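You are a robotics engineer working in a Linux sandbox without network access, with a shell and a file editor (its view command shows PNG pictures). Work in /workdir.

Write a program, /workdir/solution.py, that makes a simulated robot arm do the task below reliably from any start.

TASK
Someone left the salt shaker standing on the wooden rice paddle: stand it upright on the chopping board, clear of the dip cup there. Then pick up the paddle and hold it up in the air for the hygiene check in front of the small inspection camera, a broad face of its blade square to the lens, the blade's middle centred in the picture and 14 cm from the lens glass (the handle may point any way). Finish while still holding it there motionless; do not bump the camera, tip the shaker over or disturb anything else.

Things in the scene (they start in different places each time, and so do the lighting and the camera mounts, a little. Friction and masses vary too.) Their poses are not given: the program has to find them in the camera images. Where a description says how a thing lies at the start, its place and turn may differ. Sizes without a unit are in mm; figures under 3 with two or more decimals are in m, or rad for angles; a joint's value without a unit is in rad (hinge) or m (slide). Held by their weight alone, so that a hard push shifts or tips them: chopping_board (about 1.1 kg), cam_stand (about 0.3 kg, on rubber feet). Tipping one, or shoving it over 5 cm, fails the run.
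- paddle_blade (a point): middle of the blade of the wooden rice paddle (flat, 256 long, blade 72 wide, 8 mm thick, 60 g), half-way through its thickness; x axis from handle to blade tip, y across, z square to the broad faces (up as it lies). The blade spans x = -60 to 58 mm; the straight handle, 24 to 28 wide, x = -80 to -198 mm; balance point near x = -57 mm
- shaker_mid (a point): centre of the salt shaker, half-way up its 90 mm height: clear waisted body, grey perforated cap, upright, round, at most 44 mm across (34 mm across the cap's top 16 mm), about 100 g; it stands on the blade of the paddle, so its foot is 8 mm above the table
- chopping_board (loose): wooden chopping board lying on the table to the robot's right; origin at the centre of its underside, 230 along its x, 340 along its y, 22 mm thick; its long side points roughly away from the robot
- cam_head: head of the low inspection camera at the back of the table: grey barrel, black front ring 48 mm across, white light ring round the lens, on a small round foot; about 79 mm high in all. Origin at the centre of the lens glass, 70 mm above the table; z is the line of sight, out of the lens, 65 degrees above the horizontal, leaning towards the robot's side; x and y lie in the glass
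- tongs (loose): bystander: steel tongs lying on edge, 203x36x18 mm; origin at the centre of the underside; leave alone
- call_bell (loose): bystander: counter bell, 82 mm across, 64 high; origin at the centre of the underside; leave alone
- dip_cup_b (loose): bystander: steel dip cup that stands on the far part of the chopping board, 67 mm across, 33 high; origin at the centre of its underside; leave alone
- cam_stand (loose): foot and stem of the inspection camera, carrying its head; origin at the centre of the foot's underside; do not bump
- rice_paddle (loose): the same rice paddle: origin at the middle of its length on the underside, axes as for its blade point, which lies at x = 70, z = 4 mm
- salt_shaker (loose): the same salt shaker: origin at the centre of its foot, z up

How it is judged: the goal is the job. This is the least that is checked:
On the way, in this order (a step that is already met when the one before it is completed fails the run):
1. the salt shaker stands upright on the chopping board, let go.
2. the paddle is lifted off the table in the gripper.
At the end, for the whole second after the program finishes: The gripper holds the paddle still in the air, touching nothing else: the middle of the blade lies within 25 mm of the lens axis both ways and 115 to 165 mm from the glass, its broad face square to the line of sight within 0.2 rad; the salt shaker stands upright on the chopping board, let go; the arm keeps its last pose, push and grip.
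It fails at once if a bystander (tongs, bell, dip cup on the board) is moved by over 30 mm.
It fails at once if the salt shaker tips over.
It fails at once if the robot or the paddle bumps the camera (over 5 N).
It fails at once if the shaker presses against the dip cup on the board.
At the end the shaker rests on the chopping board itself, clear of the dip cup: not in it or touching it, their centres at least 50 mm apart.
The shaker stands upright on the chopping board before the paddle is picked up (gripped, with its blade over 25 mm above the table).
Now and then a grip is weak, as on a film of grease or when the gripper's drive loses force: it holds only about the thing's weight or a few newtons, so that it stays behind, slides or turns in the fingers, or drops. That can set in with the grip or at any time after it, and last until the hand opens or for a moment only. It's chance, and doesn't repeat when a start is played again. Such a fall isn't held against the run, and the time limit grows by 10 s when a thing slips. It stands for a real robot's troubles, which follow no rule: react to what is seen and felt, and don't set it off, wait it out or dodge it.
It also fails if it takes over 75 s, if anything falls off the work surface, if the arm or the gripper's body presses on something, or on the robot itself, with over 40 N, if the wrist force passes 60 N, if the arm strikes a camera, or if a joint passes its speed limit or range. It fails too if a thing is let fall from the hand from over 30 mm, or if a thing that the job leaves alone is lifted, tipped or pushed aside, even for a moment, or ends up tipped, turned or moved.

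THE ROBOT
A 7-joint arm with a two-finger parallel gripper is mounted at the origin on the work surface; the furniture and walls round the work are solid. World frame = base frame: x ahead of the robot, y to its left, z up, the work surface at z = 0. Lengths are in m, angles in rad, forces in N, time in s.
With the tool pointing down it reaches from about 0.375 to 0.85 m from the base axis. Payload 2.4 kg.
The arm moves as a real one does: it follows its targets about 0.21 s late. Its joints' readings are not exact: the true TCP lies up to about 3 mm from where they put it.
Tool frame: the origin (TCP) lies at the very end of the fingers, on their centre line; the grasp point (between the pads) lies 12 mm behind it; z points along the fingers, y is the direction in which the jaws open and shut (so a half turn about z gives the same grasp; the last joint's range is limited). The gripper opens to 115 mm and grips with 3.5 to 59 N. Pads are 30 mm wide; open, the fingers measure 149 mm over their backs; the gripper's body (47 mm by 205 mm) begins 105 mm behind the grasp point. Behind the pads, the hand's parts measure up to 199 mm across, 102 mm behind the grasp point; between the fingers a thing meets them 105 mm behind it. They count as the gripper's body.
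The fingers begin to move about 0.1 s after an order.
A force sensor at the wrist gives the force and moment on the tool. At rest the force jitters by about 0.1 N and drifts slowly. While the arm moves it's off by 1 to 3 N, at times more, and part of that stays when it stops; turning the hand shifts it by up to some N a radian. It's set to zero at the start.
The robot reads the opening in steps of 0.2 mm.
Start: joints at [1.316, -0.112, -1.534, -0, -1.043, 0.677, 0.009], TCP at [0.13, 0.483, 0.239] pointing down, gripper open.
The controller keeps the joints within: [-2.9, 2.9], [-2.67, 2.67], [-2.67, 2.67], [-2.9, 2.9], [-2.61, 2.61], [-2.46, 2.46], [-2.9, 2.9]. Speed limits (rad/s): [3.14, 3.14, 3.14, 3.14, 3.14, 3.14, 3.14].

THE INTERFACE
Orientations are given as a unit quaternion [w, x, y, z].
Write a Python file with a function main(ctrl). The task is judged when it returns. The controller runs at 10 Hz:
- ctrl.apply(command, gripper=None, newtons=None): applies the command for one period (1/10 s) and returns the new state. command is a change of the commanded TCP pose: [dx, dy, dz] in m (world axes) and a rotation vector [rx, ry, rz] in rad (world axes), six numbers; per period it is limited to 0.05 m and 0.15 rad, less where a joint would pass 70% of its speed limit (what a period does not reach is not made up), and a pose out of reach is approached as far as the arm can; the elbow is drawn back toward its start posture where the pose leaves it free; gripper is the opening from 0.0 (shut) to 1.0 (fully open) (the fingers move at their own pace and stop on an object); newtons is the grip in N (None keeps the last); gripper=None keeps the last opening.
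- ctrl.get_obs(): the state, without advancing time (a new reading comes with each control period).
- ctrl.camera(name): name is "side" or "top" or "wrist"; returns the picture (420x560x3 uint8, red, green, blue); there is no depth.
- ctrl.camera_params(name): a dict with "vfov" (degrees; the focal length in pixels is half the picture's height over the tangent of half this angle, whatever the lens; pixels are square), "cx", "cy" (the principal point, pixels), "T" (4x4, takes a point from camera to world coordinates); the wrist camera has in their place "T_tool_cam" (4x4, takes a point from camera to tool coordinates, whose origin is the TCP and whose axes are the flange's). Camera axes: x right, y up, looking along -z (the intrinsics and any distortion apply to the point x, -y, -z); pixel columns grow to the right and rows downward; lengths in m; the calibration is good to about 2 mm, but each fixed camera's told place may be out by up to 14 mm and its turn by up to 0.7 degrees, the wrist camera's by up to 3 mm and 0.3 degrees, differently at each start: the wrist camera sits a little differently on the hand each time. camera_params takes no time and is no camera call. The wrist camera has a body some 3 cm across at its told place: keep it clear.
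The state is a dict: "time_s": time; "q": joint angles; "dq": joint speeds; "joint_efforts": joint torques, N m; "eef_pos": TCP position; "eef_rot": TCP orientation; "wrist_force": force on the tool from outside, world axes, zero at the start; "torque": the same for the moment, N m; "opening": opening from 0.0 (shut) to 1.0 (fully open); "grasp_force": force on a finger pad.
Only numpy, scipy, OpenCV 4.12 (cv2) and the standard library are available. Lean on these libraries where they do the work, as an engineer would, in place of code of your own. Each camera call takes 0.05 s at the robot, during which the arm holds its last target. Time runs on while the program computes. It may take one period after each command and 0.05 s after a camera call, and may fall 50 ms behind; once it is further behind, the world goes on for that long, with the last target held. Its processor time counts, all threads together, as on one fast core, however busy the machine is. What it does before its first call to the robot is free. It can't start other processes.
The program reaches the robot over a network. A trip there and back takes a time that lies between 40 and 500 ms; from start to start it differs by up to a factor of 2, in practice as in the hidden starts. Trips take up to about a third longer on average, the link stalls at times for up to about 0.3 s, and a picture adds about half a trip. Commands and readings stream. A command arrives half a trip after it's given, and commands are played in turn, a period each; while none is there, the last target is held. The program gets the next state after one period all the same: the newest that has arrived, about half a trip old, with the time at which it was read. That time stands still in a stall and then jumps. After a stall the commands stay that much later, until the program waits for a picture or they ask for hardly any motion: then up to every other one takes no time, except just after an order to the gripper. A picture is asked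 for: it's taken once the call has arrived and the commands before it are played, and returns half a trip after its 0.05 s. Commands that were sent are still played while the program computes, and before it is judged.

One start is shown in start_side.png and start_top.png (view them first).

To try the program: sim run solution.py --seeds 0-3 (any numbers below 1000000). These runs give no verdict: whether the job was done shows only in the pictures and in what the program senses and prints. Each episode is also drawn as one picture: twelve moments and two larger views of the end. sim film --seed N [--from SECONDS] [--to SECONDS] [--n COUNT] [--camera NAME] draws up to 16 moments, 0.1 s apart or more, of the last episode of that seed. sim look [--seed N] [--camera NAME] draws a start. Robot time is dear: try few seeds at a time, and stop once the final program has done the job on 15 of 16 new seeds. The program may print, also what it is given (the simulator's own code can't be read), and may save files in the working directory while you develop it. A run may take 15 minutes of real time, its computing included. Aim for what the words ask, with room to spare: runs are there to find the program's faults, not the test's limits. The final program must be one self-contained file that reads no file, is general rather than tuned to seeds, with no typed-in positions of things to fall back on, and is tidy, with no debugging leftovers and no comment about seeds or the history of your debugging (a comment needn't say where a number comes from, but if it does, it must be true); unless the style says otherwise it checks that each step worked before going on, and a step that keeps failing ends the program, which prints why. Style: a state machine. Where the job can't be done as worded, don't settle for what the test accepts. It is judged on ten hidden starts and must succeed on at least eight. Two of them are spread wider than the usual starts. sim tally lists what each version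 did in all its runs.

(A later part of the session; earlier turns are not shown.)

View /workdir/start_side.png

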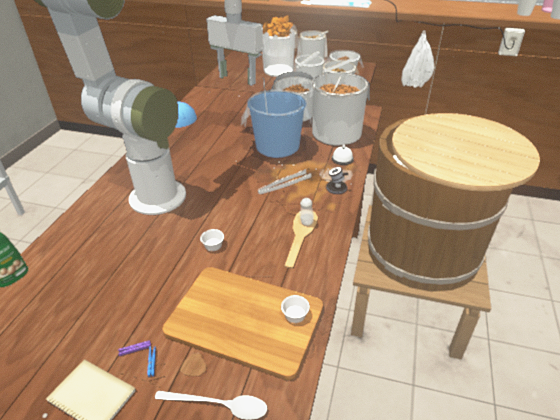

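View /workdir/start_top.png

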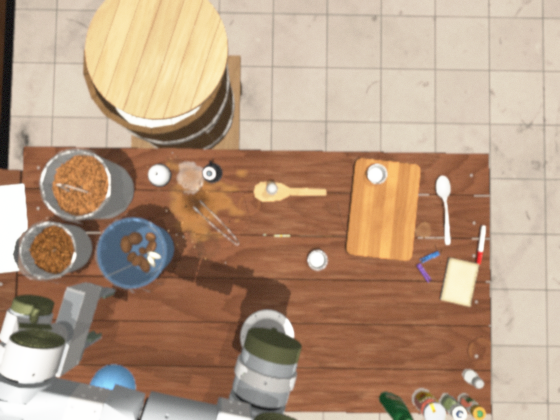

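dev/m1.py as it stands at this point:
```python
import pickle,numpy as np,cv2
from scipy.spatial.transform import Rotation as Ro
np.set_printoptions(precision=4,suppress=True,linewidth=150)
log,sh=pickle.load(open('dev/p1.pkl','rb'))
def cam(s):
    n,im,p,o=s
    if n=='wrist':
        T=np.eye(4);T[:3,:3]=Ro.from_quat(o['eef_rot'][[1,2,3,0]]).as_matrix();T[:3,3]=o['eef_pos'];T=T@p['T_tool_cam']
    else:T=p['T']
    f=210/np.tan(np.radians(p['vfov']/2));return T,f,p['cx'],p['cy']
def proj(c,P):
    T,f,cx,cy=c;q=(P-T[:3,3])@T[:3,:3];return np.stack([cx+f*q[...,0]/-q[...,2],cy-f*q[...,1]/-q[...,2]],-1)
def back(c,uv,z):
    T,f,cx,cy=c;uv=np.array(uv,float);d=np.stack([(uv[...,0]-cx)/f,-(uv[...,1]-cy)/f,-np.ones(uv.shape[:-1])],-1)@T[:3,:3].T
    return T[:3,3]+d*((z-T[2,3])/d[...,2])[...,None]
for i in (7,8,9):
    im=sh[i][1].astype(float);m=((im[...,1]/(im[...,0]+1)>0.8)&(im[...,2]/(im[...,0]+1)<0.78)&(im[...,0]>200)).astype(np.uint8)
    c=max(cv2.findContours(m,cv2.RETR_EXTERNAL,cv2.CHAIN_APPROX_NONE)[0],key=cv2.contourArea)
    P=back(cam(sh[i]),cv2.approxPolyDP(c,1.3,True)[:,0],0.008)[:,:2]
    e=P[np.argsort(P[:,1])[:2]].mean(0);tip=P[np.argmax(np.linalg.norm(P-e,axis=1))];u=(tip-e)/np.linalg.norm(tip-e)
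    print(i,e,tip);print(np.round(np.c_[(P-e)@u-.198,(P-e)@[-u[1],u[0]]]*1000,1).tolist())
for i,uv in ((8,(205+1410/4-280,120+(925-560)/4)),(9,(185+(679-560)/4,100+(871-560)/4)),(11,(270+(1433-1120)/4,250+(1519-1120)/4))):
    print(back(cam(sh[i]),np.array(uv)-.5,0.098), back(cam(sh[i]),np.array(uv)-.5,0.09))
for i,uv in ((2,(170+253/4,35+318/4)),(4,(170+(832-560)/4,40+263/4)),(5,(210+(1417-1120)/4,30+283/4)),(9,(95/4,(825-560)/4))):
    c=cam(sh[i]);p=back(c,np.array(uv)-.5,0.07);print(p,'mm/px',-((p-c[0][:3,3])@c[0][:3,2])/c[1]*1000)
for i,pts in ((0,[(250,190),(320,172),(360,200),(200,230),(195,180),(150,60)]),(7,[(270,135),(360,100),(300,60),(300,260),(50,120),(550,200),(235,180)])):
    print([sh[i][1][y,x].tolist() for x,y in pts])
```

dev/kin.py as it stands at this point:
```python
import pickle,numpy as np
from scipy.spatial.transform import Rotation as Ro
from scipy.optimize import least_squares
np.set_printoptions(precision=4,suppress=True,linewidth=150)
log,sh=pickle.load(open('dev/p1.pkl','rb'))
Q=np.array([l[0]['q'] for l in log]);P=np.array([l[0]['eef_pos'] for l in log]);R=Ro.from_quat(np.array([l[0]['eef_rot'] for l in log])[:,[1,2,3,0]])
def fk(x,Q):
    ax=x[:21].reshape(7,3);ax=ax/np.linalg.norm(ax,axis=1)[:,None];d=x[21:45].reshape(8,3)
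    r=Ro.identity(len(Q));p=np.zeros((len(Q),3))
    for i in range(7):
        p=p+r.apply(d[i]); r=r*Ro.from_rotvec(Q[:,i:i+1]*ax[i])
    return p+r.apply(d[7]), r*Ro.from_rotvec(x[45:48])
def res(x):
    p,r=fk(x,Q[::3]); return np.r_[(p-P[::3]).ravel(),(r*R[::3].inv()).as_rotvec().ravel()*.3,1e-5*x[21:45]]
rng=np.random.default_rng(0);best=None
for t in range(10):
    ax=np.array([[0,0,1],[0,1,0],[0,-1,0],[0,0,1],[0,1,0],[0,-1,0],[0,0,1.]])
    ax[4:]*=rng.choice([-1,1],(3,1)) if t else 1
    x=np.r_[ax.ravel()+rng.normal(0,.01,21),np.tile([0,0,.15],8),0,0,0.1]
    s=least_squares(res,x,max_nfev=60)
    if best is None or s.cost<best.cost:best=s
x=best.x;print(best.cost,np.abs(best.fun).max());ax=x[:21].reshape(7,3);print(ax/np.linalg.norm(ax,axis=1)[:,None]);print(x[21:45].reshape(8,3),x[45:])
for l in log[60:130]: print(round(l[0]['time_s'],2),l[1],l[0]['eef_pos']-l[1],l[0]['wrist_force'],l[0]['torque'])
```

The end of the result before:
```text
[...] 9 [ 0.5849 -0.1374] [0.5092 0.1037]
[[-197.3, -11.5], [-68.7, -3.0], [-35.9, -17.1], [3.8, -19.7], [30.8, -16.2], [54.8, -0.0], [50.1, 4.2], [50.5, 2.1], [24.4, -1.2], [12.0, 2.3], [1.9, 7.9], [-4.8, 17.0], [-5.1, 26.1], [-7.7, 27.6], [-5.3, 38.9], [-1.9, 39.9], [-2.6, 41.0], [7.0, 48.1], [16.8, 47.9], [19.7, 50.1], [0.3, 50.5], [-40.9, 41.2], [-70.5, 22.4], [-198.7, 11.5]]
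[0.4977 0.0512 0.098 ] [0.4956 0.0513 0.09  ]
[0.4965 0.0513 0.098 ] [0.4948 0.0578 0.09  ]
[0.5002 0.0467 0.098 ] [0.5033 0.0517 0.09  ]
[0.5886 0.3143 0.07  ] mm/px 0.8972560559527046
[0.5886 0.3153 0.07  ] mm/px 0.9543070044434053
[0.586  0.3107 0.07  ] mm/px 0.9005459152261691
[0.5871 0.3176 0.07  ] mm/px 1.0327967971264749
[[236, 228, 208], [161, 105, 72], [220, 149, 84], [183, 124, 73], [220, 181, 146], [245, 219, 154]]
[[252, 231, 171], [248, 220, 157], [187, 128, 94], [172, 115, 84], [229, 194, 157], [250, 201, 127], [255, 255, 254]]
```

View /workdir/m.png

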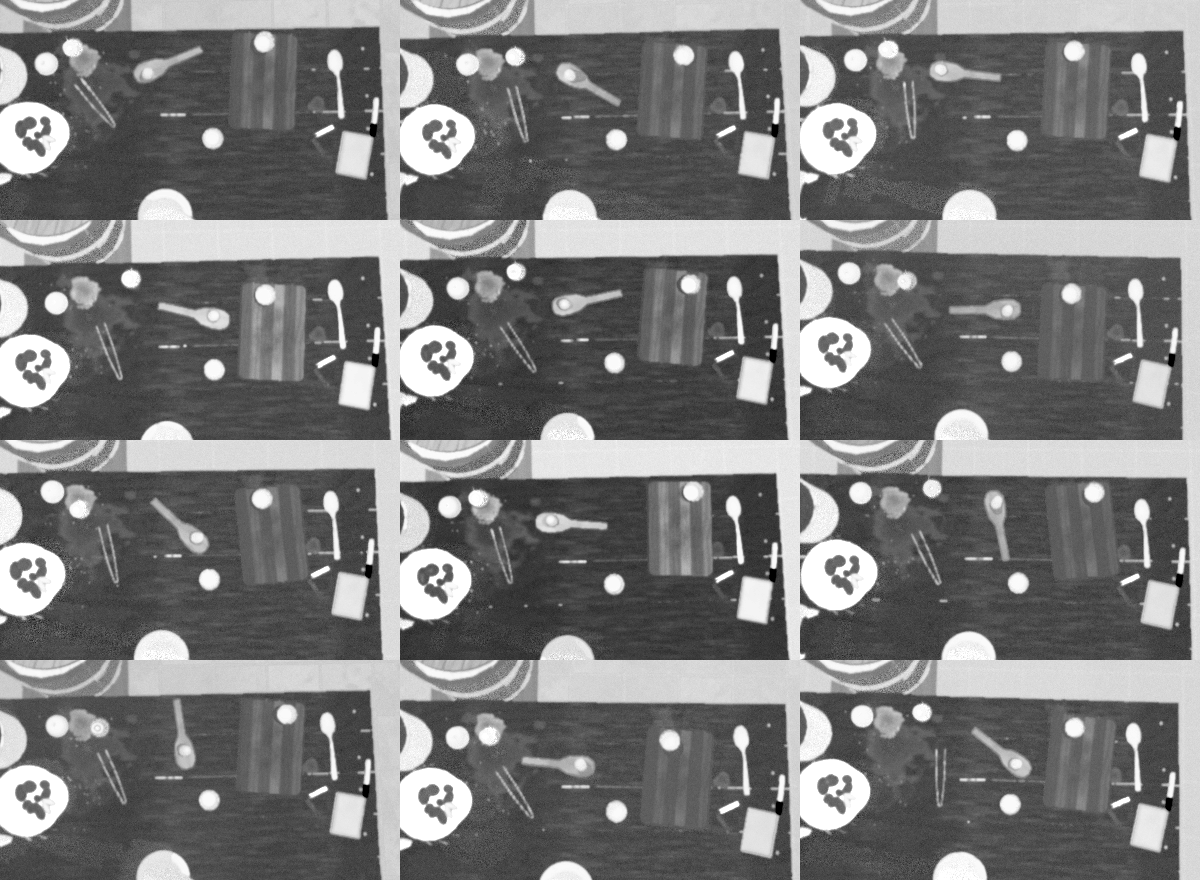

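```bash
cd /workdir; cat > dev/m2.py <<'E'
exec(open('dev/m1.py').read().split('for i in (7,8,9)')[0])
for i in [1,2,3,6,7,8,9,10,11,12,13,14]:
    im=cv2.imread(f'pics/look_{i}.png')[...,::-1].astype(float)+1
    a=im[160:300,200:340].reshape(-1,3);g=a[:,1]/a[:,0];b=a[:,2]/a[:,1]
    pd=(g>.8)&(b<.8)&(a[:,0]>150);w=(g>.93)&(b>.88)
    bd=im[200:240,360:390].reshape(-1,3)
    print(i,'table',np.median(g).round(2),np.median(b).round(2),'paddle',np.median(a[pd],0),np.median(g[pd]).round(2),np.median(b[pd]).round(2),'white',np.median(b[w]).round(2),'board',np.median(bd,0),np.median(bd[:,1]/bd[:,0]).round(2),np.median(bd[:,2]/bd[:,1]).round(2))
for i in (2,4,5,7,10):
    a=sh[i][1].reshape(-1,3)+1.;g=a[:,1]/a[:,0];b=a[:,2]/a[:,1];m=g<.75;print(np.median(g[m]),np.median(b[m]))
t,s=cam(sh[0]),cam(sh[1])
for z in (.12,.15,.18,.21,.25,.3):
    print(z,'bucket',back(t,[[127,255],[162,255]],z)[:,:2].ravel(),back(s,[275,101],z)[:2],'pot',back(t,[76,187],z)[:2],back(s,[338,81],z)[:2],'lid',back(t,[145,52],z)[:2],back(s,[463,143],z)[:2])
print(back(t,[312,258],.03))
E
python3 dev/m2.py
```

```text
1 table 0.65 0.67 paddle [246. 212. 141.] 0.86 0.67 white 0.94 board [230.5 161.   91. ] 0.7 0.56
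2 table 0.66 0.69 paddle [238. 202. 140.] 0.85 0.69 white 0.96 board [225. 157.  91.] 0.7 0.58
3 table 0.67 0.72 paddle [245.  214.5 154. ] 0.88 0.72 white 0.98 board [232. 166. 101.] 0.72 0.61
6 table 0.66 0.69 paddle [253. 232. 166.] 0.92 0.72 white 0.99 board [244. 183. 106.] 0.75 0.58
7 table 0.64 0.67 paddle [251. 221. 150.] 0.88 0.68 white 1.0 board [238. 168.  95.] 0.7 0.56
8 table 0.67 0.72 paddle [238. 201. 143.] 0.85 0.71 white 0.99 board [220. 153.  93.] 0.7 0.6
9 table 0.66 0.69 paddle [241. 208. 144.] 0.86 0.7 white 0.97 board [223. 155.  91.] 0.7 0.58
10 table 0.63 0.66 paddle [254. 230. 156.] 0.91 0.68 white 0.97 board [251. 189. 104.] 0.75 0.55
11 table 0.65 0.68 paddle [236. 199. 137.] 0.84 0.69 white 0.96 board [225. 157.  90.] 0.7 0.58
12 table 0.66 0.71 paddle [243. 207. 144.] 0.85 0.7 white 0.97 board [229. 159.  94.] 0.7 0.59
13 table 0.66 0.71 paddle [240. 204. 143.] 0.85 0.7 white 0.97 board [228. 162.  96.] 0.71 0.6
14 table 0.66 0.7 paddle [242. 210. 148.] 0.87 0.7 white 0.97 board [232. 167.  98.] 0.72 0.59
0.6842105263157895 0.7350427350427351
0.6882352941176471 0.7352941176470589
0.6931216931216931 0.717391304347826
0.6842105263157895 0.7322834645669292
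0.6941176470588235 0.7222222222222222
0.12 bucket [0.2901 0.4524 0.2879 0.3401] [0.2821 0.4947] pot [0.5121 0.6158] [0.4881 0.7331] lid [0.9505 0.3898] [0.9664 0.3404]
0.15 bucket [0.2924 0.4412 0.2903 0.3316] [0.2993 0.4354] pot [0.5091 0.6007] [0.4973 0.6646] lid [0.9371 0.3801] [0.9571 0.2871]
0.18 bucket [0.2948 0.43   0.2927 0.3231] [0.3165 0.3761] pot [0.5061 0.5856] [0.5065 0.5961] lid [0.9237 0.3704] [0.9477 0.2338]
0.21 bucket [0.2971 0.4189 0.2951 0.3146] [0.3337 0.3168] pot [0.5032 0.5706] [0.5157 0.5276] lid [0.9102 0.3607] [0.9384 0.1805]
0.25 bucket [0.3002 0.404  0.2983 0.3033] [0.3566 0.2378] pot [0.4992 0.5504] [0.528  0.4362] lid [0.8923 0.3478] [0.9259 0.1095]
0.3 bucket [0.3041 0.3853 0.3023 0.2891] [0.3852 0.139 ] pot [0.4943 0.5253] [0.5433 0.322 ] lid [0.8699 0.3317] [0.9103 0.0207]
[ 0.2607 -0.1501  0.03  ]
```

```bash
cd /workdir; cat > dev/a_head.py <<'E'
"""Move the salt shaker to the chopping board, then show the rice paddle to the inspection camera.

The top camera gives a rough map of the table; the wrist camera measures each thing before it
is handled and checks it afterwards.  The job itself is the state machine in class Job.
Lengths are in m, angles in rad, forces in N.
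"""
from collections import Counter, namedtuple

import cv2
import numpy as np
from scipy.optimize import least_squares
from scipy.spatial.transform import Rotation

cv2.setNumThreads(1)

# ---------------------------------------------------------------- shapes and sizes
PADDLE_THICKNESS = 0.008
_HALF_OUTLINE = [(-198, -12), (-70, -14), (-36, -30.5), (3, -36), (33, -32.5), (53.5, -19)]
PADDLE_OUTLINE = 1e-3 * np.array(           # anticlockwise, about the middle of the blade
    _HALF_OUTLINE + [(58, 0)] + [(x, -y) for x, y in reversed(_HALF_OUTLINE)])
HANDLE_GRIP_X = -0.096                      # the straight part nearest the balance point
SHAKER_HEIGHT = 0.090
CAP_HOLE_CIRCLE = 0.0060                    # radius of the six holes round the middle one
BOARD_SIZE = np.array([0.230, 0.340])
BOARD_HEIGHT = 0.022
LENS_HEIGHT = 0.070
LENS_LEAN = np.radians(25)
RING_INNER, RING_OUTER = 0.0117, 0.0213     # radii of the white light ring
SHOW_DISTANCE = 0.140
JAW_SPAN = 0.115
WORK_AREA = (0.15, 0.75, -0.70, 0.55)       # x and y range searched in the top picture

UP = np.array([0.0, 0.0, 1.0])


def wrap(angle):
    return (angle + np.pi) % (2 * np.pi) - np.pi


def direction(angle):
    return np.array([np.cos(angle), np.sin(angle), 0.0])


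def bearing(point):
    return np.arctan2(point[1], point[0])


def at_height(point, z):
    return np.array([point[0], point[1], z])


def about_z(angle):
    return Rotation.from_rotvec(angle * UP)


def tool_rotation(obs):
    return Rotation.from_quat(obs["eef_rot"], scalar_first=True)


def lens_axis(azimuth):
    return np.sin(LENS_LEAN) * direction(azimuth) + np.cos(LENS_LEAN) * UP


E
cat > dev/b_vision.py <<'E'
# ---------------------------------------------------------------- vision
Flat = namedtuple("Flat", "pos heading score")      # a thing lying flat on the table


class View:
    """A picture with the pose of its camera and a mask of the pixels the hand leaves free."""

    def __init__(self, image, params, obs):
        self.image = image.astype(np.float32) + 1
        self.focal = image.shape[0] / 2 / np.tan(np.radians(params["vfov"]) / 2)
        self.centre = np.array([params["cx"], params["cy"]])
        self.free = np.ones(image.shape[:2], np.float32)
        self.tcp, self.tool = np.array(obs["eef_pos"]), tool_rotation(obs)
        if "T" in params:
            pose = np.array(params["T"])
            self.axes, self.origin = pose[:3, :3], pose[:3, 3]
        else:
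            mount = np.array(params["T_tool_cam"])
            self.axes = self.tool.as_matrix() @ mount[:3, :3]
            self.origin = self.from_tool(mount[:3, 3])
            self._mask_hand(obs["opening"] * JAW_SPAN / 2)

    def _mask_hand(self, half_gap):
        boxes = [((-0.017, 0.017), (side * (half_gap - 0.005), side * (half_gap + 0.020)), (0.002, -0.120))
                 for side in (-1, 1)]
        boxes.append(((-0.027, 0.027), (-0.105, 0.105), (-0.110, -0.120)))
        for box in boxes:
            corners = np.stack(np.meshgrid(*box), -1).reshape(-1, 3)
            hull = cv2.convexHull(self.project(self.from_tool(corners)).astype(np.int32))
            cv2.fillConvexPoly(self.free, hull, 0)

    def from_tool(self, points):
        return self.tcp + self.tool.apply(points)

    def project(self, points):
        local = (points - self.origin) @ self.axes
        return self.centre + self.focal * local[..., :2] * [1, -1] / -local[..., 2:]

    def sample(self, layer, pixels):
        pixels = pixels.astype(np.float32)
        return cv2.remap(layer, pixels[..., 0], pixels[..., 1], cv2.INTER_LINEAR)

    def rectify(self, layer, area, z, cell):
        """The layer resampled on a level grid (rows along y, columns along x), and that grid."""
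        x, y = np.meshgrid(np.arange(area[0], area[1], cell), np.arange(area[2], area[3], cell))
        grid = np.stack([x, y, np.full_like(x, z)], -1)
        return self.sample(layer, self.project(grid)), grid

    def whiteness(self):
        """1 on white or grey, 0 on wood; colour ratios are hardly changed by shadow."""
        return np.clip((self.image[..., 2] / self.image[..., 1] - 0.79) / 0.10, 0, 1)

    def paleness(self):
        """1 on the paddle's pale wood and on white, 0 on the table."""
        return np.clip((self.image[..., 1] / self.image[..., 0] - 0.73) / 0.11, 0, 1)

    def brightness(self):
        return self.image.min(axis=2)


def square_about(point, half):
    return point[0] - half, point[0] + half, point[1] - half, point[1] + half


def match_outline(evidence, grid, outline, headings, band):
    """Best pose of an outline on a map that is +1 on the thing, -1 off it and 0 where unknown."""
    cell = grid[0, 1, 0] - grid[0, 0, 0]
    middle = (outline.min(axis=0) + outline.max(axis=0)) / 2
    half = int((np.linalg.norm(outline - middle, axis=1).max() + band) / cell) + 1
    padded = cv2.copyMakeBorder(evidence, half, half, half, half, cv2.BORDER_CONSTANT, value=0)
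    grow = cv2.getStructuringElement(cv2.MORPH_ELLIPSE, (2 * round(band / cell) + 1,) * 2)
    best = Flat(None, 0.0, -np.inf)
    for heading in headings:
        turn = about_z(heading).as_matrix()[:2, :2]
        inside = np.zeros((2 * half + 1,) * 2, np.float32)
        corners = (outline - middle) @ turn.T / cell + half
        cv2.fillPoly(inside, [np.round(16 * corners).astype(np.int32)], 1, shift=4)
        around = cv2.dilate(inside, grow) - inside
        template = (inside / inside.sum() - around / around.sum()) / 2
        _, score, _, (col, row) = cv2.minMaxLoc(cv2.matchTemplate(padded, template, cv2.TM_CCORR))
        if score > best.score:
            best = Flat(grid[row, col] - np.append(turn @ middle, 0), heading, score)
    return best


def find_edges(view, layer, points, outward, reach, min_step):
    """Where the layer falls off along the outward normals, within reach pixels of the points.

    Returns the edge pixels, the normals in the picture and a mask of the edges found."""
    pixels = view.project(points)
    normals = view.project(points + 1e-3 * outward) - pixels
    normals /= np.linalg.norm(normals, axis=1, keepdims=True)
    offsets = np.arange(-reach - 1.5, reach + 1.6, 0.5)
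    lines = pixels[:, None] + offsets[:, None] * normals[:, None]
    profile = view.sample(layer, lines)
    visible = view.sample(view.free, lines) > 0.99
    fall = (profile[:, :-4] - profile[:, 4:]) * (visible[:, :-4] & visible[:, 4:])
    peak = np.argmax(fall[:, 1:-1], axis=1) + 1
    before, top, after = (fall[np.arange(len(peak)), peak + k] for k in (-1, 0, 1))
    shift = np.clip((after - before) / np.maximum(2 * (2 * top - before - after), 1e-6), -1, 1)
    edges = pixels + (offsets[peak + 2] + 0.5 * shift)[:, None] * normals
    return edges, normals, top > min_step


def fit_edges(layers, model, start, spread, reaches, min_step):
    """Fit the parameters of model(params, view) -> (points, outward) to edges in (view, layer) pairs.

    spread weakly ties each parameter to its start.  Returns the parameters and the share of the
    visible model points that have an edge on them."""
    params = start = np.array(start, float)
    for reach in reaches:
        found = [find_edges(view, layer, *model(params, view), reach, min_step) for view, layer in layers]

        def misses(trial):
            return np.concatenate([
                ((view.project(model(trial, view)[0]) - edges) * normals).sum(axis=1)[ok]
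                for (view, _), (edges, normals, ok) in zip(layers, found)])

        params = least_squares(lambda trial: np.append(misses(trial), (trial - start) / spread), params,
                               loss="soft_l1" if reach > 6 else "cauchy", x_scale=spread, max_nfev=12).x
    visible = sum(view.sample(view.free, view.project(model(params, view)[0])[None]).sum() for view, _ in layers)
    return params, np.sum(np.abs(misses(params)) < 2) / max(visible, 30)


def _outline_samples(step=0.005):
    points, outward = [], []
    for a, b in zip(PADDLE_OUTLINE, np.roll(PADDLE_OUTLINE, -1, axis=0)):
        length = np.linalg.norm(b - a)
        count = round(length / step)
        points += [a + (b - a) * (k + 0.5) / count for k in range(count)]
        outward += [np.array([b[1] - a[1], a[0] - b[0]]) / length] * count
    return np.pad(points, ((0, 0), (0, 1))), np.pad(outward, ((0, 0), (0, 1)))


OUTLINE_POINTS, OUTLINE_NORMALS = _outline_samples()


def paddle_silhouette(pos, rotation, view):
    """Outline points and normals: the lower edge where the paddle's side faces the camera."""
    points, outward = pos + rotation.apply(OUTLINE_POINTS), rotation.apply(OUTLINE_NORMALS)
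    facing = ((view.origin - points) * outward).sum(axis=1, keepdims=True)
    return points - np.clip(facing / 0.01, -1, 1) * rotation.apply(UP) * PADDLE_THICKNESS / 2, outward


def find_paddle(view, area):
    """Rough pose of the lying paddle; white things count neither for nor against."""
    pale = view.paleness()
    evidence = (2 * pale - 1 - pale * view.whiteness()) * view.free
    evidence, grid = view.rectify(cv2.blur(evidence, (2, 2)), area, PADDLE_THICKNESS, 0.004)
    paddle = match_outline(evidence, grid, PADDLE_OUTLINE, np.radians(np.arange(0, 360, 5)), 0.012)
    return paddle if paddle.score > 0.55 else None


def measure_paddle(view, near):
    """Exact pose of the lying paddle in a wrist picture."""
    rough = find_paddle(view, square_about(near, 0.22))
    if rough is None:
        return None

    def model(p, view):
        return paddle_silhouette(at_height(p, PADDLE_THICKNESS / 2), about_z(p[2]), view)

    layer = view.paleness() * (1 - view.whiteness())
    p, share = fit_edges([(view, layer)], model, [*rough.pos[:2], rough.heading],
                         np.array([0.02, 0.02, 0.2]), (14, 6, 3), 0.3)
    return Flat(at_height(p, PADDLE_THICKNESS / 2), p[2], share) if share > 0.5 else None


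def find_board(view):
    """Pose of the board, with its heading along its long side and away from the robot."""
    red, green, blue = cv2.split(cv2.blur(view.image, (2, 2)))
    orange, grid = view.rectify((green - blue) / red, WORK_AREA, BOARD_HEIGHT, 0.006)
    evidence = np.clip((orange - np.median(orange) - 0.045) / 0.025, -1, 1)
    outline = np.array([(1, 1), (-1, 1), (-1, -1), (1, -1)]) * BOARD_SIZE[::-1] / 2
    board = match_outline(evidence, grid, outline, np.radians(np.arange(-60, 61, 3)), 0.018)
    return board if board.score > 0.55 else None


def find_white_spot(view, area, z, diameter, allowed):
    """Middle of the whitest disc among the places where allowed(grid) holds."""
    cell = 0.003
    white, grid = view.rectify(view.whiteness() * view.paleness() * view.free, area, z, cell)
    disc = cv2.getStructuringElement(cv2.MORPH_ELLIPSE, (round(diameter / cell) | 1,) * 2)
    cover = cv2.filter2D(white, -1, disc.astype(np.float32) / disc.sum()) * allowed(grid)
    spot = np.unravel_index(np.argmax(cover), cover.shape)
    return grid[spot] if cover[spot] > 0.4 else None


def in_frame(flat, points):
    """Level coordinates of points along and across a flat thing's heading."""
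    return (points - flat.pos) @ about_z(flat.heading).as_matrix()[:, :2]


def find_cup(view, board):
    return find_white_spot(view, square_about(board.pos, 0.22), BOARD_HEIGHT + 0.025, 0.064,
                           lambda grid: (np.abs(in_frame(board, grid)) < BOARD_SIZE[::-1] / 2).all(axis=-1))


def find_ring(view, area, cell):
    """Rough place of the lens: a white ring with a darker middle and a black rim."""
    bright, grid = view.rectify(view.brightness(), area, LENS_HEIGHT, cell)
    steps = np.arange(-round(0.026 / cell), round(0.026 / cell) + 1)
    radius = np.hypot(*np.meshgrid(steps, steps)) * cell

    def zone_mean(inner, outer):
        zone = ((radius >= inner) & (radius <= outer)).astype(np.float32)
        return cv2.filter2D(bright, -1, zone / zone.sum())

    ring = zone_mean(0.014, 0.019)
    contrast = np.minimum(ring - zone_mean(0.0225, 0.026), 2 * (ring - zone_mean(0.005, 0.0115)))
    spot = np.unravel_index(np.argmax(contrast), contrast.shape)
    return grid[spot] if contrast[spot] > 40 else None


def measure_lens(views, near):
    """Centre of the lens glass and azimuth of its line of sight, from the light ring's ellipses."""
    rough = [find_ring(view, square_about(near, 0.09), 0.0015) for view in views]
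    if any(spot is None for spot in rough):
        return None
    angles = np.linspace(0, 2 * np.pi, 48, endpoint=False)[:, None]

    def model(p, view):
        axis, level = lens_axis(p[3]), direction(p[3] + np.pi / 2)
        radial = np.cos(angles) * level + np.sin(angles) * np.cross(axis, level)
        return (p[:3] + np.vstack([radial * (RING_OUTER + p[4]), radial * (RING_INNER + p[5])]),
                np.vstack([radial, -radial]))

    fits = [fit_edges([(view, view.brightness())], model, [*spot, np.pi, 0, 0],
                      np.array([0.01, 0.01, 0.0005, 1.5, 0.001, 0.001]), (4, 3, 2), 30)
            for view, spot in zip(views, rough)]
    if min(share for _, share in fits) < 0.7:
        return None
    return fits


def find_cap(view, near, reach):
    """Middle of the shaker's top on the level of near, by the cap's seven holes."""
    cell = 0.0005
    bright = view.image[..., 1]
    closed = cv2.morphologyEx(bright, cv2.MORPH_CLOSE, np.ones((7, 7), np.uint8))
    white = cv2.erode(cv2.blur(view.whiteness(), (3, 3)), np.ones((5, 5), np.uint8))
    holes, grid = view.rectify((1 - bright / closed) * white, square_about(near, reach + 0.01), near[2], cell)
    holes = np.sqrt(np.maximum(cv2.GaussianBlur(holes, (0, 0), 1.0), 0))

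    def shifted(offset):
        return cv2.warpAffine(holes, np.c_[np.eye(2), -offset[:2] / cell], holes.shape[::-1])

    best, best_score = None, -np.inf
    for scale in (0.85, 1.0):
        rings = [shifted(scale * CAP_HOLE_CIRCLE * direction(a)) for a in np.radians(np.arange(0, 360, 10))]
        spokes = [sum(rings[k::6]) / 6 for k in range(6)]
        for k in range(6):
            score = np.minimum(spokes[k], holes) - spokes[k - 3]
            spot = np.unravel_index(np.argmax(score), score.shape)
            if score[spot] > best_score:
                best, best_score = grid[spot], score[spot]
    return best, best_score


E
cat > dev/t1.py <<'E'
exec(open('dev/a_head.py').read()+open('dev/b_vision.py').read())
import pickle,time
np.set_printoptions(precision=4,suppress=True,linewidth=150)
log,sh=pickle.load(open('dev/p1.pkl','rb'))
V=[View(*s[1:]) for s in sh]
for i in [1,2,3,6,7,8,9,10,11,12,13,14]:
    v=View(cv2.imread(f'pics/look_{i}.png')[...,::-1],*sh[0][2:]);t=time.process_time()
    p=find_paddle(v,WORK_AREA);b=find_board(v);c=find_cup(v,b);r=find_ring(v,WORK_AREA,0.002)
    print(i,p,b,c,r,round(time.process_time()-t,2))
for i in (2,7,8,9,11):
    t=time.process_time();print(measure_paddle(V[i],np.array([.5,0,0])),find_cap(V[i],np.array([.5,.06,.098]),.04),time.process_time()-t)
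for i in (2,4,5,9):
    t=time.process_time();print(measure_lens([V[i]],np.array([.57,.32,0])),time.process_time()-t)
cv2.imwrite('m.png',np.hstack([V[i].image[...,::-1]*(.5+.5*V[i].free[...,None]) for i in (2,8)]))
E
python3 dev/t1.py
```

View /workdir/m.png

```text
1 Flat(pos=array([0.5021, 0.0618, 0.008 ]), heading=np.float64(1.9198621771937625), score=0.7424644231796265) Flat(pos=array([ 0.45 , -0.334,  0.022]), heading=np.float64(-0.05235987755982989), score=0.8754066824913025) [ 0.587 -0.332  0.047] [0.578 0.328 0.07 ] 0.24
2 Flat(pos=array([ 0.477 , -0.0154,  0.008 ]), heading=np.float64(1.0471975511965976), score=0.6954262852668762) Flat(pos=array([ 0.42 , -0.364,  0.022]), heading=np.float64(-0.10471975511965978), score=0.8817688226699829) [ 0.539 -0.401  0.047] [0.544 0.186 0.07 ] 0.25
3 Flat(pos=array([0.4982, 0.0769, 0.008 ]), heading=np.float64(1.3962634015954636), score=0.7130579352378845) Flat(pos=array([ 0.42 , -0.376,  0.022]), heading=np.float64(-0.10471975511965978), score=0.8791069388389587) [ 0.557 -0.365  0.047] [0.57  0.274 0.07 ] 0.26
6 Flat(pos=array([ 0.3959, -0.1596,  0.008 ]), heading=np.float64(4.4505895925855405), score=0.7993876934051514) Flat(pos=array([ 0.348, -0.364,  0.022]), heading=np.float64(-0.05235987755982989), score=0.87812340259552) [ 0.476 -0.335  0.047] [0.536 0.13  0.07 ] 0.24
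7 Flat(pos=array([0.4498, 0.0009, 0.008 ]), heading=np.float64(1.7453292519943295), score=0.736032247543335) Flat(pos=array([ 0.396, -0.364,  0.022]), heading=np.float64(-0.10471975511965978), score=0.8765634298324585) [ 0.509 -0.419  0.047] [0.562 0.18  0.07 ] 0.26
8 Flat(pos=array([ 0.43 , -0.13 ,  0.008]), heading=np.float64(4.71238898038469), score=0.7058058977127075) Flat(pos=array([ 0.342, -0.364,  0.022]), heading=np.float64(-0.05235987755982989), score=0.8714538812637329) [ 0.479 -0.356  0.047] [0.528 0.212 0.07 ] 0.26
9 Flat(pos=array([ 0.3965, -0.0895,  0.008 ]), heading=np.float64(3.9269908169872414), score=0.7533772587776184) Flat(pos=array([ 0.408, -0.364,  0.022]), heading=np.float64(0.05235987755982989), score=0.8676493763923645) [ 0.53  -0.323  0.047] [0.502 0.306 0.07 ] 0.25
10 Flat(pos=array([0.4561, 0.0577, 0.008 ]), heading=np.float64(1.4835298641951802), score=0.7853337526321411) Flat(pos=array([ 0.426, -0.388,  0.022]), heading=np.float64(0.0), score=0.8821797370910645) [ 0.554 -0.431  0.047] [0.542 0.308 0.07 ] 0.26
11 Flat(pos=array([ 0.5109, -0.0998,  0.008 ]), heading=np.float64(0.17453292519943295), score=0.7120978236198425) Flat(pos=array([ 0.42 , -0.4  ,  0.022]), heading=np.float64(0.05235987755982989), score=0.8721657395362854) [ 0.551 -0.434  0.047] [0.572 0.122 0.07 ] 0.25
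12 Flat(pos=array([ 0.4123, -0.0581,  0.008 ]), heading=np.float64(3.2288591161895095), score=0.6923838257789612) Flat(pos=array([ 0.432, -0.364,  0.022]), heading=np.float64(-0.10471975511965978), score=0.8539565801620483) [ 0.545 -0.41   0.047] [0.506 0.234 0.07 ] 0.24
13 Flat(pos=array([ 0.3759, -0.0377,  0.008 ]), heading=np.float64(4.625122517784973), score=0.7015377879142761) Flat(pos=array([ 0.324, -0.382,  0.022]), heading=np.float64(-0.10471975511965978), score=0.7909178733825684) [ 0.455 -0.35   0.047] [0.48  0.276 0.07 ] 0.26
14 Flat(pos=array([ 0.377 , -0.1696,  0.008 ]), heading=np.float64(4.014257279586958), score=0.7530679106712341) Flat(pos=array([ 0.378, -0.388,  0.022]), heading=np.float64(-0.10471975511965978), score=0.861754298210144) [ 0.5   -0.368  0.047] [0.558 0.16  0.07 ] 0.24
None (array([0.498 , 0.0505, 0.098 ]), np.float32(0.23734114)) 0.09434483999999976
Flat(pos=array([0.512 , 0.0481, 0.004 ]), heading=np.float64(1.9498096335419435), score=np.float64(0.9327731092436975)) (array([0.4975, 0.051 , 0.098 ]), np.float32(0.25418332)) 0.1277786799999996
Flat(pos=array([0.5122, 0.0484, 0.004 ]), heading=np.float64(1.951250140529836), score=np.float64(0.9243697478991597)) (array([0.498, 0.051, 0.098]), np.float32(0.34603417)) 0.125869711
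Flat(pos=array([0.5103, 0.0494, 0.004 ]), heading=np.float64(1.9536055630586455), score=np.float64(0.865546218487395)) (array([0.4965, 0.051 , 0.098 ]), np.float32(0.3525036)) 0.13045195599999992
Flat(pos=array([0.5148, 0.0459, 0.004 ]), heading=np.float64(1.9513349719197164), score=np.float64(0.943918426802622)) (array([0.5   , 0.0465, 0.098 ]), np.float32(0.21038125)) 0.125519433
[(array([0.5878, 0.3142, 0.07  , 3.2989, 0.    , 0.0005]), np.float64(1.0))] 0.06560030099999992
[(array([ 0.588 ,  0.3149,  0.07  ,  3.2054, -0.0002,  0.0004]), np.float64(1.0))] 0.06784136500000049
[(array([ 0.586 ,  0.3102,  0.07  ,  3.329 , -0.0003,  0.0004]), np.float64(1.0))] 0.06129439700000017
[(array([0.5868, 0.3172, 0.07  , 3.2986, 0.0006, 0.0009]), np.float64(1.0))] 0.06594564099999989
[ WARN:0@4.681] global loadsave.cpp:1063 imwrite_ Unsupported depth image for selected encoder is fallbacked to CV_8U.
```

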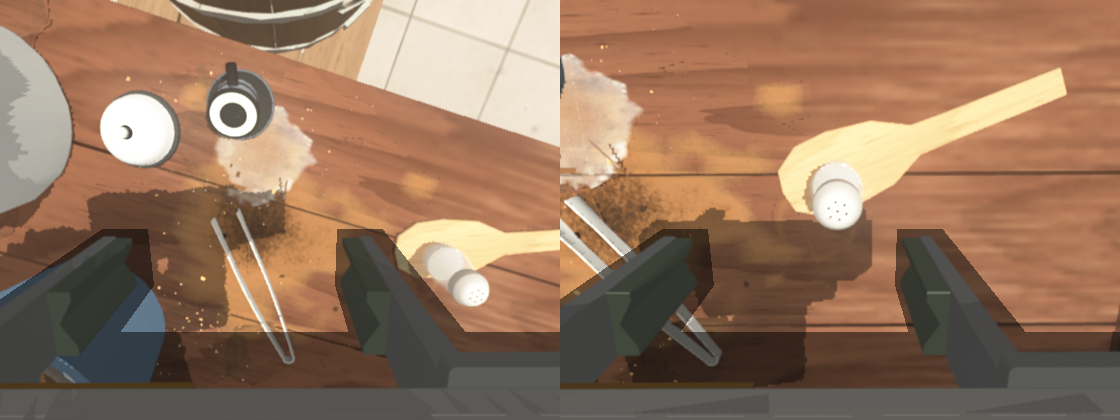

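```bash
cd /workdir; sed -i 's/boxes.append(((-0.027, 0.027), (-0.105, 0.105), (-0.110, -0.120)))/boxes.append(((-0.024, 0.024), (-0.105, 0.105), (-0.120, -0.125)))/' dev/b_vision.py
cat > dev/c_arm.py <<'E'
# ---------------------------------------------------------------- arm
class Pose(namedtuple("Pose", "pos yaw tilt", defaults=(np.zeros(3),))):
    """Tool pose: pointing down with the wrist camera on the side given by yaw, then tilted.

    The last joint stands at about bearing(pos) - yaw, so yaw is never wrapped along a move."""

    DOWN = Rotation.from_rotvec([0, np.pi, 0])

    def rotation(self):
        return Rotation.from_rotvec(self.tilt) * about_z(self.yaw) * self.DOWN

    def raised_to(self, z):
        return self._replace(pos=at_height(self.pos, z))

    @classmethod
    def of(cls, pos, rotation, near_yaw):
        axis = np.cross(UP, rotation.apply(-UP))
        tilt = axis * np.arccos(np.clip(rotation.apply(-UP)[2], -1, 1)) / max(np.linalg.norm(axis), 1e-9)
        yaw = bearing((Rotation.from_rotvec(-tilt) * rotation).apply([-1, 0, 0]))
        return cls(np.array(pos), near_yaw + wrap(yaw - near_yaw), tilt)


class Arm:
    """Smooth moves of the commanded pose; readings lag, so it waits on what they show."""

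    def __init__(self, ctrl):
        self.ctrl = ctrl
        self.obs = ctrl.get_obs()
        self.target = Pose.of(self.obs["eef_pos"], tool_rotation(self.obs), bearing(self.obs["eef_pos"]))

    @property
    def gap(self):
        return self.obs["opening"] * JAW_SPAN

    def step(self, pose=None, **gripper):
        pose = pose or self.target
        turn = (pose.rotation() * self.target.rotation().inv()).as_rotvec()
        self.obs = self.ctrl.apply(np.append(pose.pos - self.target.pos, turn), **gripper)
        self.target = pose

    def wait(self, periods):
        for _ in range(periods):
            self.step()

    def set_jaws(self, gap, newtons=None):
        self.step(gripper=gap / JAW_SPAN, newtons=newtons)

    def move(self, goal, speed=0.35, turn_rate=1.2, stop_if=None):
        """Straight move with smooth ends; returns False if stop_if() cut it short."""
        start = self.target
        distance = np.linalg.norm(goal.pos - start.pos)
        angle = np.hypot(goal.yaw - start.yaw, np.linalg.norm(goal.tilt - start.tilt))
        seconds = max(1.5 * distance / speed, 1.5 * angle / turn_rate, 2.2 * np.sqrt(distance), np.sqrt(angle))
        count = int(10 * seconds) + 1
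        for u in np.arange(1, count + 1) / count:
            share = u * u * (3 - 2 * u)
            self.step(Pose(*(a + share * (b - a) for a, b in zip(start, goal))))
            if stop_if and stop_if():
                return False
        return True

    def is_still(self):
        return np.abs(self.obs["dq"]).max() < 0.02

    def miss(self):
        """Distance from the measured pose to the commanded one, with 0.01 rad counting as 2 mm."""
        angle = (tool_rotation(self.obs) * self.target.rotation().inv()).magnitude()
        return max(np.linalg.norm(self.obs["eef_pos"] - self.target.pos), 0.2 * angle)

    def settle(self, tolerance=0.002):
        """Wait until the arm rests on its target; returns False if it rests elsewhere."""
        since = self.obs["time_s"]
        while not (self.is_still() and self.miss() < tolerance):
            waited = self.obs["time_s"] - since
            if waited > 3.0 or (waited > 1.6 and self.is_still()):
                return False
            self.step()
        return True

    def adopt_measured_pose(self):
        self.target = Pose.of(self.obs["eef_pos"], tool_rotation(self.obs), self.target.yaw)

    def look(self, camera="wrist"):
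        image = self.ctrl.camera(camera)
        self.obs = self.ctrl.get_obs()
        return View(image, self.ctrl.camera_params(camera), self.obs)


E
cat > dev/rec.py <<'E'

import pickle,sys
np.set_printoptions(precision=4,suppress=True,linewidth=170)
class Rec:
    def __init__(s,c): s.c=c;s.log=[];s.shots=[]
    def apply(s,cmd,**k):
        o=s.c.apply(cmd,**k);s.log.append((o,np.array(cmd),k));return o
    def get_obs(s): return s.c.get_obs()
    def camera_params(s,n): return s.c.camera_params(n)
    def camera(s,n):
        im=s.c.camera(n);s.shots.append((n,im,s.c.camera_params(n),s.c.get_obs()));return im
_main=main
def main(ctrl):
    import os
    r=Rec(ctrl)
    try:_main(r)
    finally:
        key='%06d'%(int(ctrl.camera_params('top')['cx']*1e4)%1000000)
        print('log',key)
        pickle.dump((r.log,r.shots),open('dev/log_%s.pkl'%key,'wb'))
E
cat > dev/e1.py <<'E'
def main(ctrl):
    a=Arm(ctrl);top=a.look('top');pd=find_paddle(top,WORK_AREA);bd=find_board(top)
    a.move(a.target.raised_to(.27))
    a.move(Pose(at_height(pd.pos,.27),0.0));a.move(Pose(at_height(pd.pos-[.04,0,0],.15),0.0));print(a.settle(),a.miss());g=a.target;a.adopt_measured_pose();a.move(g);print(a.settle(),a.miss())
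    v=a.look();cap,s=find_cap(v,at_height(pd.pos,.098),.07);pd=measure_paddle(v,pd.pos);print(pd,cap,s)
    a.set_jaws(.075);a.move(Pose(at_height(cap,.12),0.))
    for h in (.076,.060,.045,.030,.015):
        a.move(Pose(at_height(cap,.008+h),0.),speed=.15);a.settle()
        a.set_jaws(0,15)
        for i in range(14):
            a.step()
            if h==.076: print(round(a.obs['time_s'],2),round(a.gap,4),a.obs['grasp_force'],a.obs['wrist_force'])
        print(h,a.gap,a.obs['grasp_force'],a.obs['wrist_force'],a.obs['eef_pos'])
        v=a.look();print(find_cap(v,cap,.02))
        if h>.02:a.set_jaws(.06);a.wait(5)
    a.move(a.target.raised_to(.008+.015+.022),speed=.1);a.settle();a.look();print(a.gap,a.obs['wrist_force'])
    a.move(a.target.raised_to(.008+.015+.004),speed=.1);a.settle()
    for i in range(24):
        a.step(a.target.raised_to(a.target.pos[2]-.0005*(i<14)));print(a.target.pos[2].round(4),a.obs['eef_pos'],a.obs['wrist_force'],a.gap)
    a.move(a.target.raised_to(.023));a.set_jaws(.115);a.wait(8);a.move(a.target.raised_to(.15))
    a.move(Pose(at_height(cap+[-.03,-.1,0],.1),-np.pi/2,np.array([.9,0,0])));a.settle();a.look()
    a.move(Pose(np.array([.40,-.05,.1]),0.));a.set_jaws(.055);a.move(a.target.raised_to(.006));a.settle()
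    for i in range(30):
        a.step(a.target.raised_to(a.target.pos[2]-.0005*(i<20 and a.obs['wrist_force'][2]<10)));print(a.target.pos[2].round(4),a.obs['eef_pos'],a.obs['wrist_force'])
        if a.obs['wrist_force'][2]>20:break
    a.move(a.target.raised_to(.05))
E
cat dev/a_head.py dev/b_vision.py dev/c_arm.py dev/e1.py dev/rec.py > dev/run.py; sim run dev/run.py --seeds 1
```

```text
seed 1: ran (38.31 s, 0.23 s of it while the program computed)
  peaks (forces smoothed over 0.04 s; joint_speed as a share of its limit): {'wrist_N': 20.53, 'joint_speed': 0.26}
  printed:
    False 0.010522162363503241
    True 0.0009632108578945525
    Flat(pos=array([0.5121, 0.0481, 0.004 ]), heading=np.float64(1.9509862283050388), score=np.float64(0.9327731092436975)) [0.4976 0.0508 0.098 ] 0.3537062
    8.33 0.0745 0.0 [-1.8295 -0.0849 -0.2271]
    8.43 0.0664 0.0 [-1.8429 -0.1155 -0.2466]
    8.53 0.0536 0.0 [-1.87   -0.0601 -0.1701]
    8.62 0.0423 0.0 [-1.7367 -0.1066 -0.2004]
    8.73 0.0322 15.021605778601952 [-1.6224 -0.2933 -0.2357]
    8.83 0.032 15.000021786836442 [-1.7864 -0.1686  0.0244]
    8.93 0.032 15.00001472333679 [-1.8802 -0.1766 -0.0121]
    9.03 0.032 15.00019562401576 [-1.8107 -0.1788  0.0364]
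    9.13 0.032 14.999926975287963 [-1.8474 -0.1555  0.1039]
    9.23 0.032 14.99978495092364 [-1.8021 -0.1273  0.2375]
    9.33 0.032 15.000257889332715 [-1.7768 -0.1739  0.2455]
    9.43 0.032 15.00013495911844 [-1.7312 -0.1431  0.2619]
    9.53 0.032 14.999875071225688 [-1.8272 -0.2142  0.2796]
    9.63 0.032 14.999851192405913 [-1.6738 -0.1332  0.2737]
    0.076 0.03202089836975373 14.999851192405913 [-1.6738 -0.1332  0.2737] [0.4975 0.0506 0.0841]
    (array([0.4981, 0.0538, 0.098 ]), np.float32(0.50647664))
    0.06 0.03303208463406174 14.993062447174452 [-1.7311 -0.1906  0.7843] [0.4975 0.0506 0.0681]
    (array([0.4971, 0.0533, 0.098 ]), np.float32(0.5232084))
    0.045 0.036065643426985775 15.143101206344909 [-1.8387 -0.1276  3.6833] [0.4979 0.0506 0.0533]
    (array([0.4966, 0.0533, 0.098 ]), np.float32(0.5330892))
    0.03 0.0404474505723205 14.945730874513856 [-1.9946  0.0958  1.4657] [0.4976 0.0506 0.0381]
    (array([0.4966, 0.0533, 0.098 ]), np.float32(0.57124513))
    0.015 0.04112157474852583 15.000005231704563 [-1.8753  0.0752  1.5672] [0.4975 0.0506 0.0231]
    (array([0.4961, 0.0533, 0.098 ]), np.float32(0.53643584))
    0.04112157474852583 [-1.6377 -0.0806 -1.3349]
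    0.0265 [0.4978 0.0506 0.0281] [-1.8756 -0.1292 -1.224 ] 0.04112157474852583
    0.026 [0.4975 0.0506 0.0276] [-1.8137 -0.0225 -1.3416] 0.04112157474852583
    0.0255 [0.4976 0.0506 0.0272] [-1.801   0.0482 -1.3111] 0.04112157474852583
    0.025 [0.4975 0.0506 0.0266] [-1.8205 -0.1584 -1.2995] 0.04112157474852583
    0.0245 [0.4974 0.0506 0.026 ] [-1.7106 -0.01   -1.301 ] 0.04112157474852583
    0.024 [0.4974 0.0506 0.0255] [-1.8141  0.0099 -1.2923] 0.04112157474852583
    0.0235 [0.4974 0.0506 0.025 ] [-1.5879  0.03   -1.4242] 0.04112157474852583
    0.023 [0.4974 0.0506 0.0245] [-1.7629  0.0296 -1.3546] 0.04112157474852583
    0.0225 [0.4974 0.0506 0.024 ] [-1.7983 -0.0381 -1.3113] 0.04112157474852583
    0.022 [0.4974 0.0506 0.0234] [-1.7318 -0.0316 -1.2147] 0.04112157474852583
    0.0215 [0.4975 0.0506 0.0231] [-1.9564 -0.1931 -0.408 ] 0.04112157474852583
    0.021 [0.4977 0.0506 0.0231] [-2.4909 -0.0786  3.0693] 0.04112157474852583
    0.0205 [0.4979 0.0506 0.023 ] [-3.1403 -0.0294  6.6566] 0.04112157474852583
    0.02 [0.498  0.0506 0.023 ] [-3.5468 -0.0409  9.4828] 0.04112157474852583
    0.02 [0.4982 0.0506 0.0229] [-3.9651  0.0116 11.98  ] 0.04112157474852583
    0.02 [0.4984 0.0506 0.0229] [-4.3036 -0.1368 14.3166] 0.04112157474852583
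    0.02 [0.4985 0.0507 0.0229] [-4.3277 -0.0057 14.9076] 0.04112157474852583
    0.02 [0.4986 0.0507 0.0229] [-4.515  -0.0236 15.091 ] 0.04112157474852583
    0.02 [0.4987 0.0507 0.0229] [-4.4535 -0.0803 15.2169] 0.04112157474852583
    0.02 [0.4987 0.0507 0.0229] [-4.4654 -0.1301 15.3683] 0.04112157474852583
    0.02 [0.4987 0.0507 0.0229] [-4.5098 -0.059  15.3114] 0.04112157474852583
    0.02 [0.4987 0.0507 0.0229] [-4.5259 -0.1218 15.3637] 0.04112157474852583
    0.02 [0.4987 0.0507 0.0229] [-4.4664 -0.1023 15.3393] 0.04112157474852583
    0.02 [0.4987 0.0507 0.0229] [-4.5492 -0.0955 15.3709] 0.04112157474852583
    0.0055 [ 0.4004 -0.0503  0.007 ] [-1.7405 -0.2485 -0.359 ]
    0.005 [ 0.4003 -0.0503  0.0067] [-1.9492 -0.172  -0.2405]
    0.0045 [ 0.4002 -0.0503  0.0062] [-1.8325 -0.2651 -0.1529]
    0.004 [ 0.4    -0.0502  0.0056] [-1.8076 -0.2062 -0.347 ]
    0.0035 [ 0.3999 -0.0502  0.005 ] [-1.7896 -0.1399 -0.1707]
    0.003 [ 0.3999 -0.0502  0.0045] [-1.8423 -0.1908  0.0978]
    0.0025 [ 0.3999 -0.0502  0.004 ] [-1.8634 -0.2521 -0.1732]
    0.002 [ 0.3998 -0.0502  0.0035] [-1.835  -0.2102 -0.3239]
    0.0015 [ 0.3998 -0.0502  0.003 ] [-1.7902 -0.2326 -0.1342]
    0.001 [ 0.3998 -0.0502  0.0024] [-1.8964 -0.3664 -0.1344]
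    0.0005 [ 0.3998 -0.0502  0.0019] [-1.7423 -0.0926 -0.0974]
    0.0 [ 0.3998 -0.0502  0.0015] [-1.9207 -0.1868 -0.1296]
    -0.0005 [ 0.3999 -0.0502  0.0012] [-2.1432  0.2832  4.758 ]
    -0.001 [ 0.3999 -0.0502  0.0012] [-3.1015  0.5888  6.3074]
    -0.0015 [ 0.4    -0.0502  0.0012] [-3.9665  1.0724 11.5235]
    -0.0015 [ 0.4    -0.0502  0.0012] [-4.7884  1.3667 14.2519]
    -0.0015 [ 0.4    -0.0502  0.0011] [-5.5041  1.7316 17.078 ]
    -0.0015 [ 0.4    -0.0502  0.0011] [-5.8613  1.956  18.5866]
    -0.0015 [ 0.4    -0.0502  0.0011] [-6.0353  1.9674 19.0334]
    -0.0015 [ 0.4    -0.0502  0.0011] [-6.1683  2.0379 19.407 ]
    -0.0015 [ 0.4    -0.0503  0.0011] [-6.2653  2.0667 19.6241]
    -0.0015 [ 0.4    -0.0503  0.0011] [-6.2729  2.0372 19.6694]
    -0.0015 [ 0.4    -0.0503  0.0011] [-6.3289  2.0042 19.9321]
    -0.0015 [ 0.4    -0.0503  0.0011] [-6.3247  2.1197 20.081 ]
    log 725040
seed 1 drawn, picture: /workdir/pics/film_3_1.png
1 run
```

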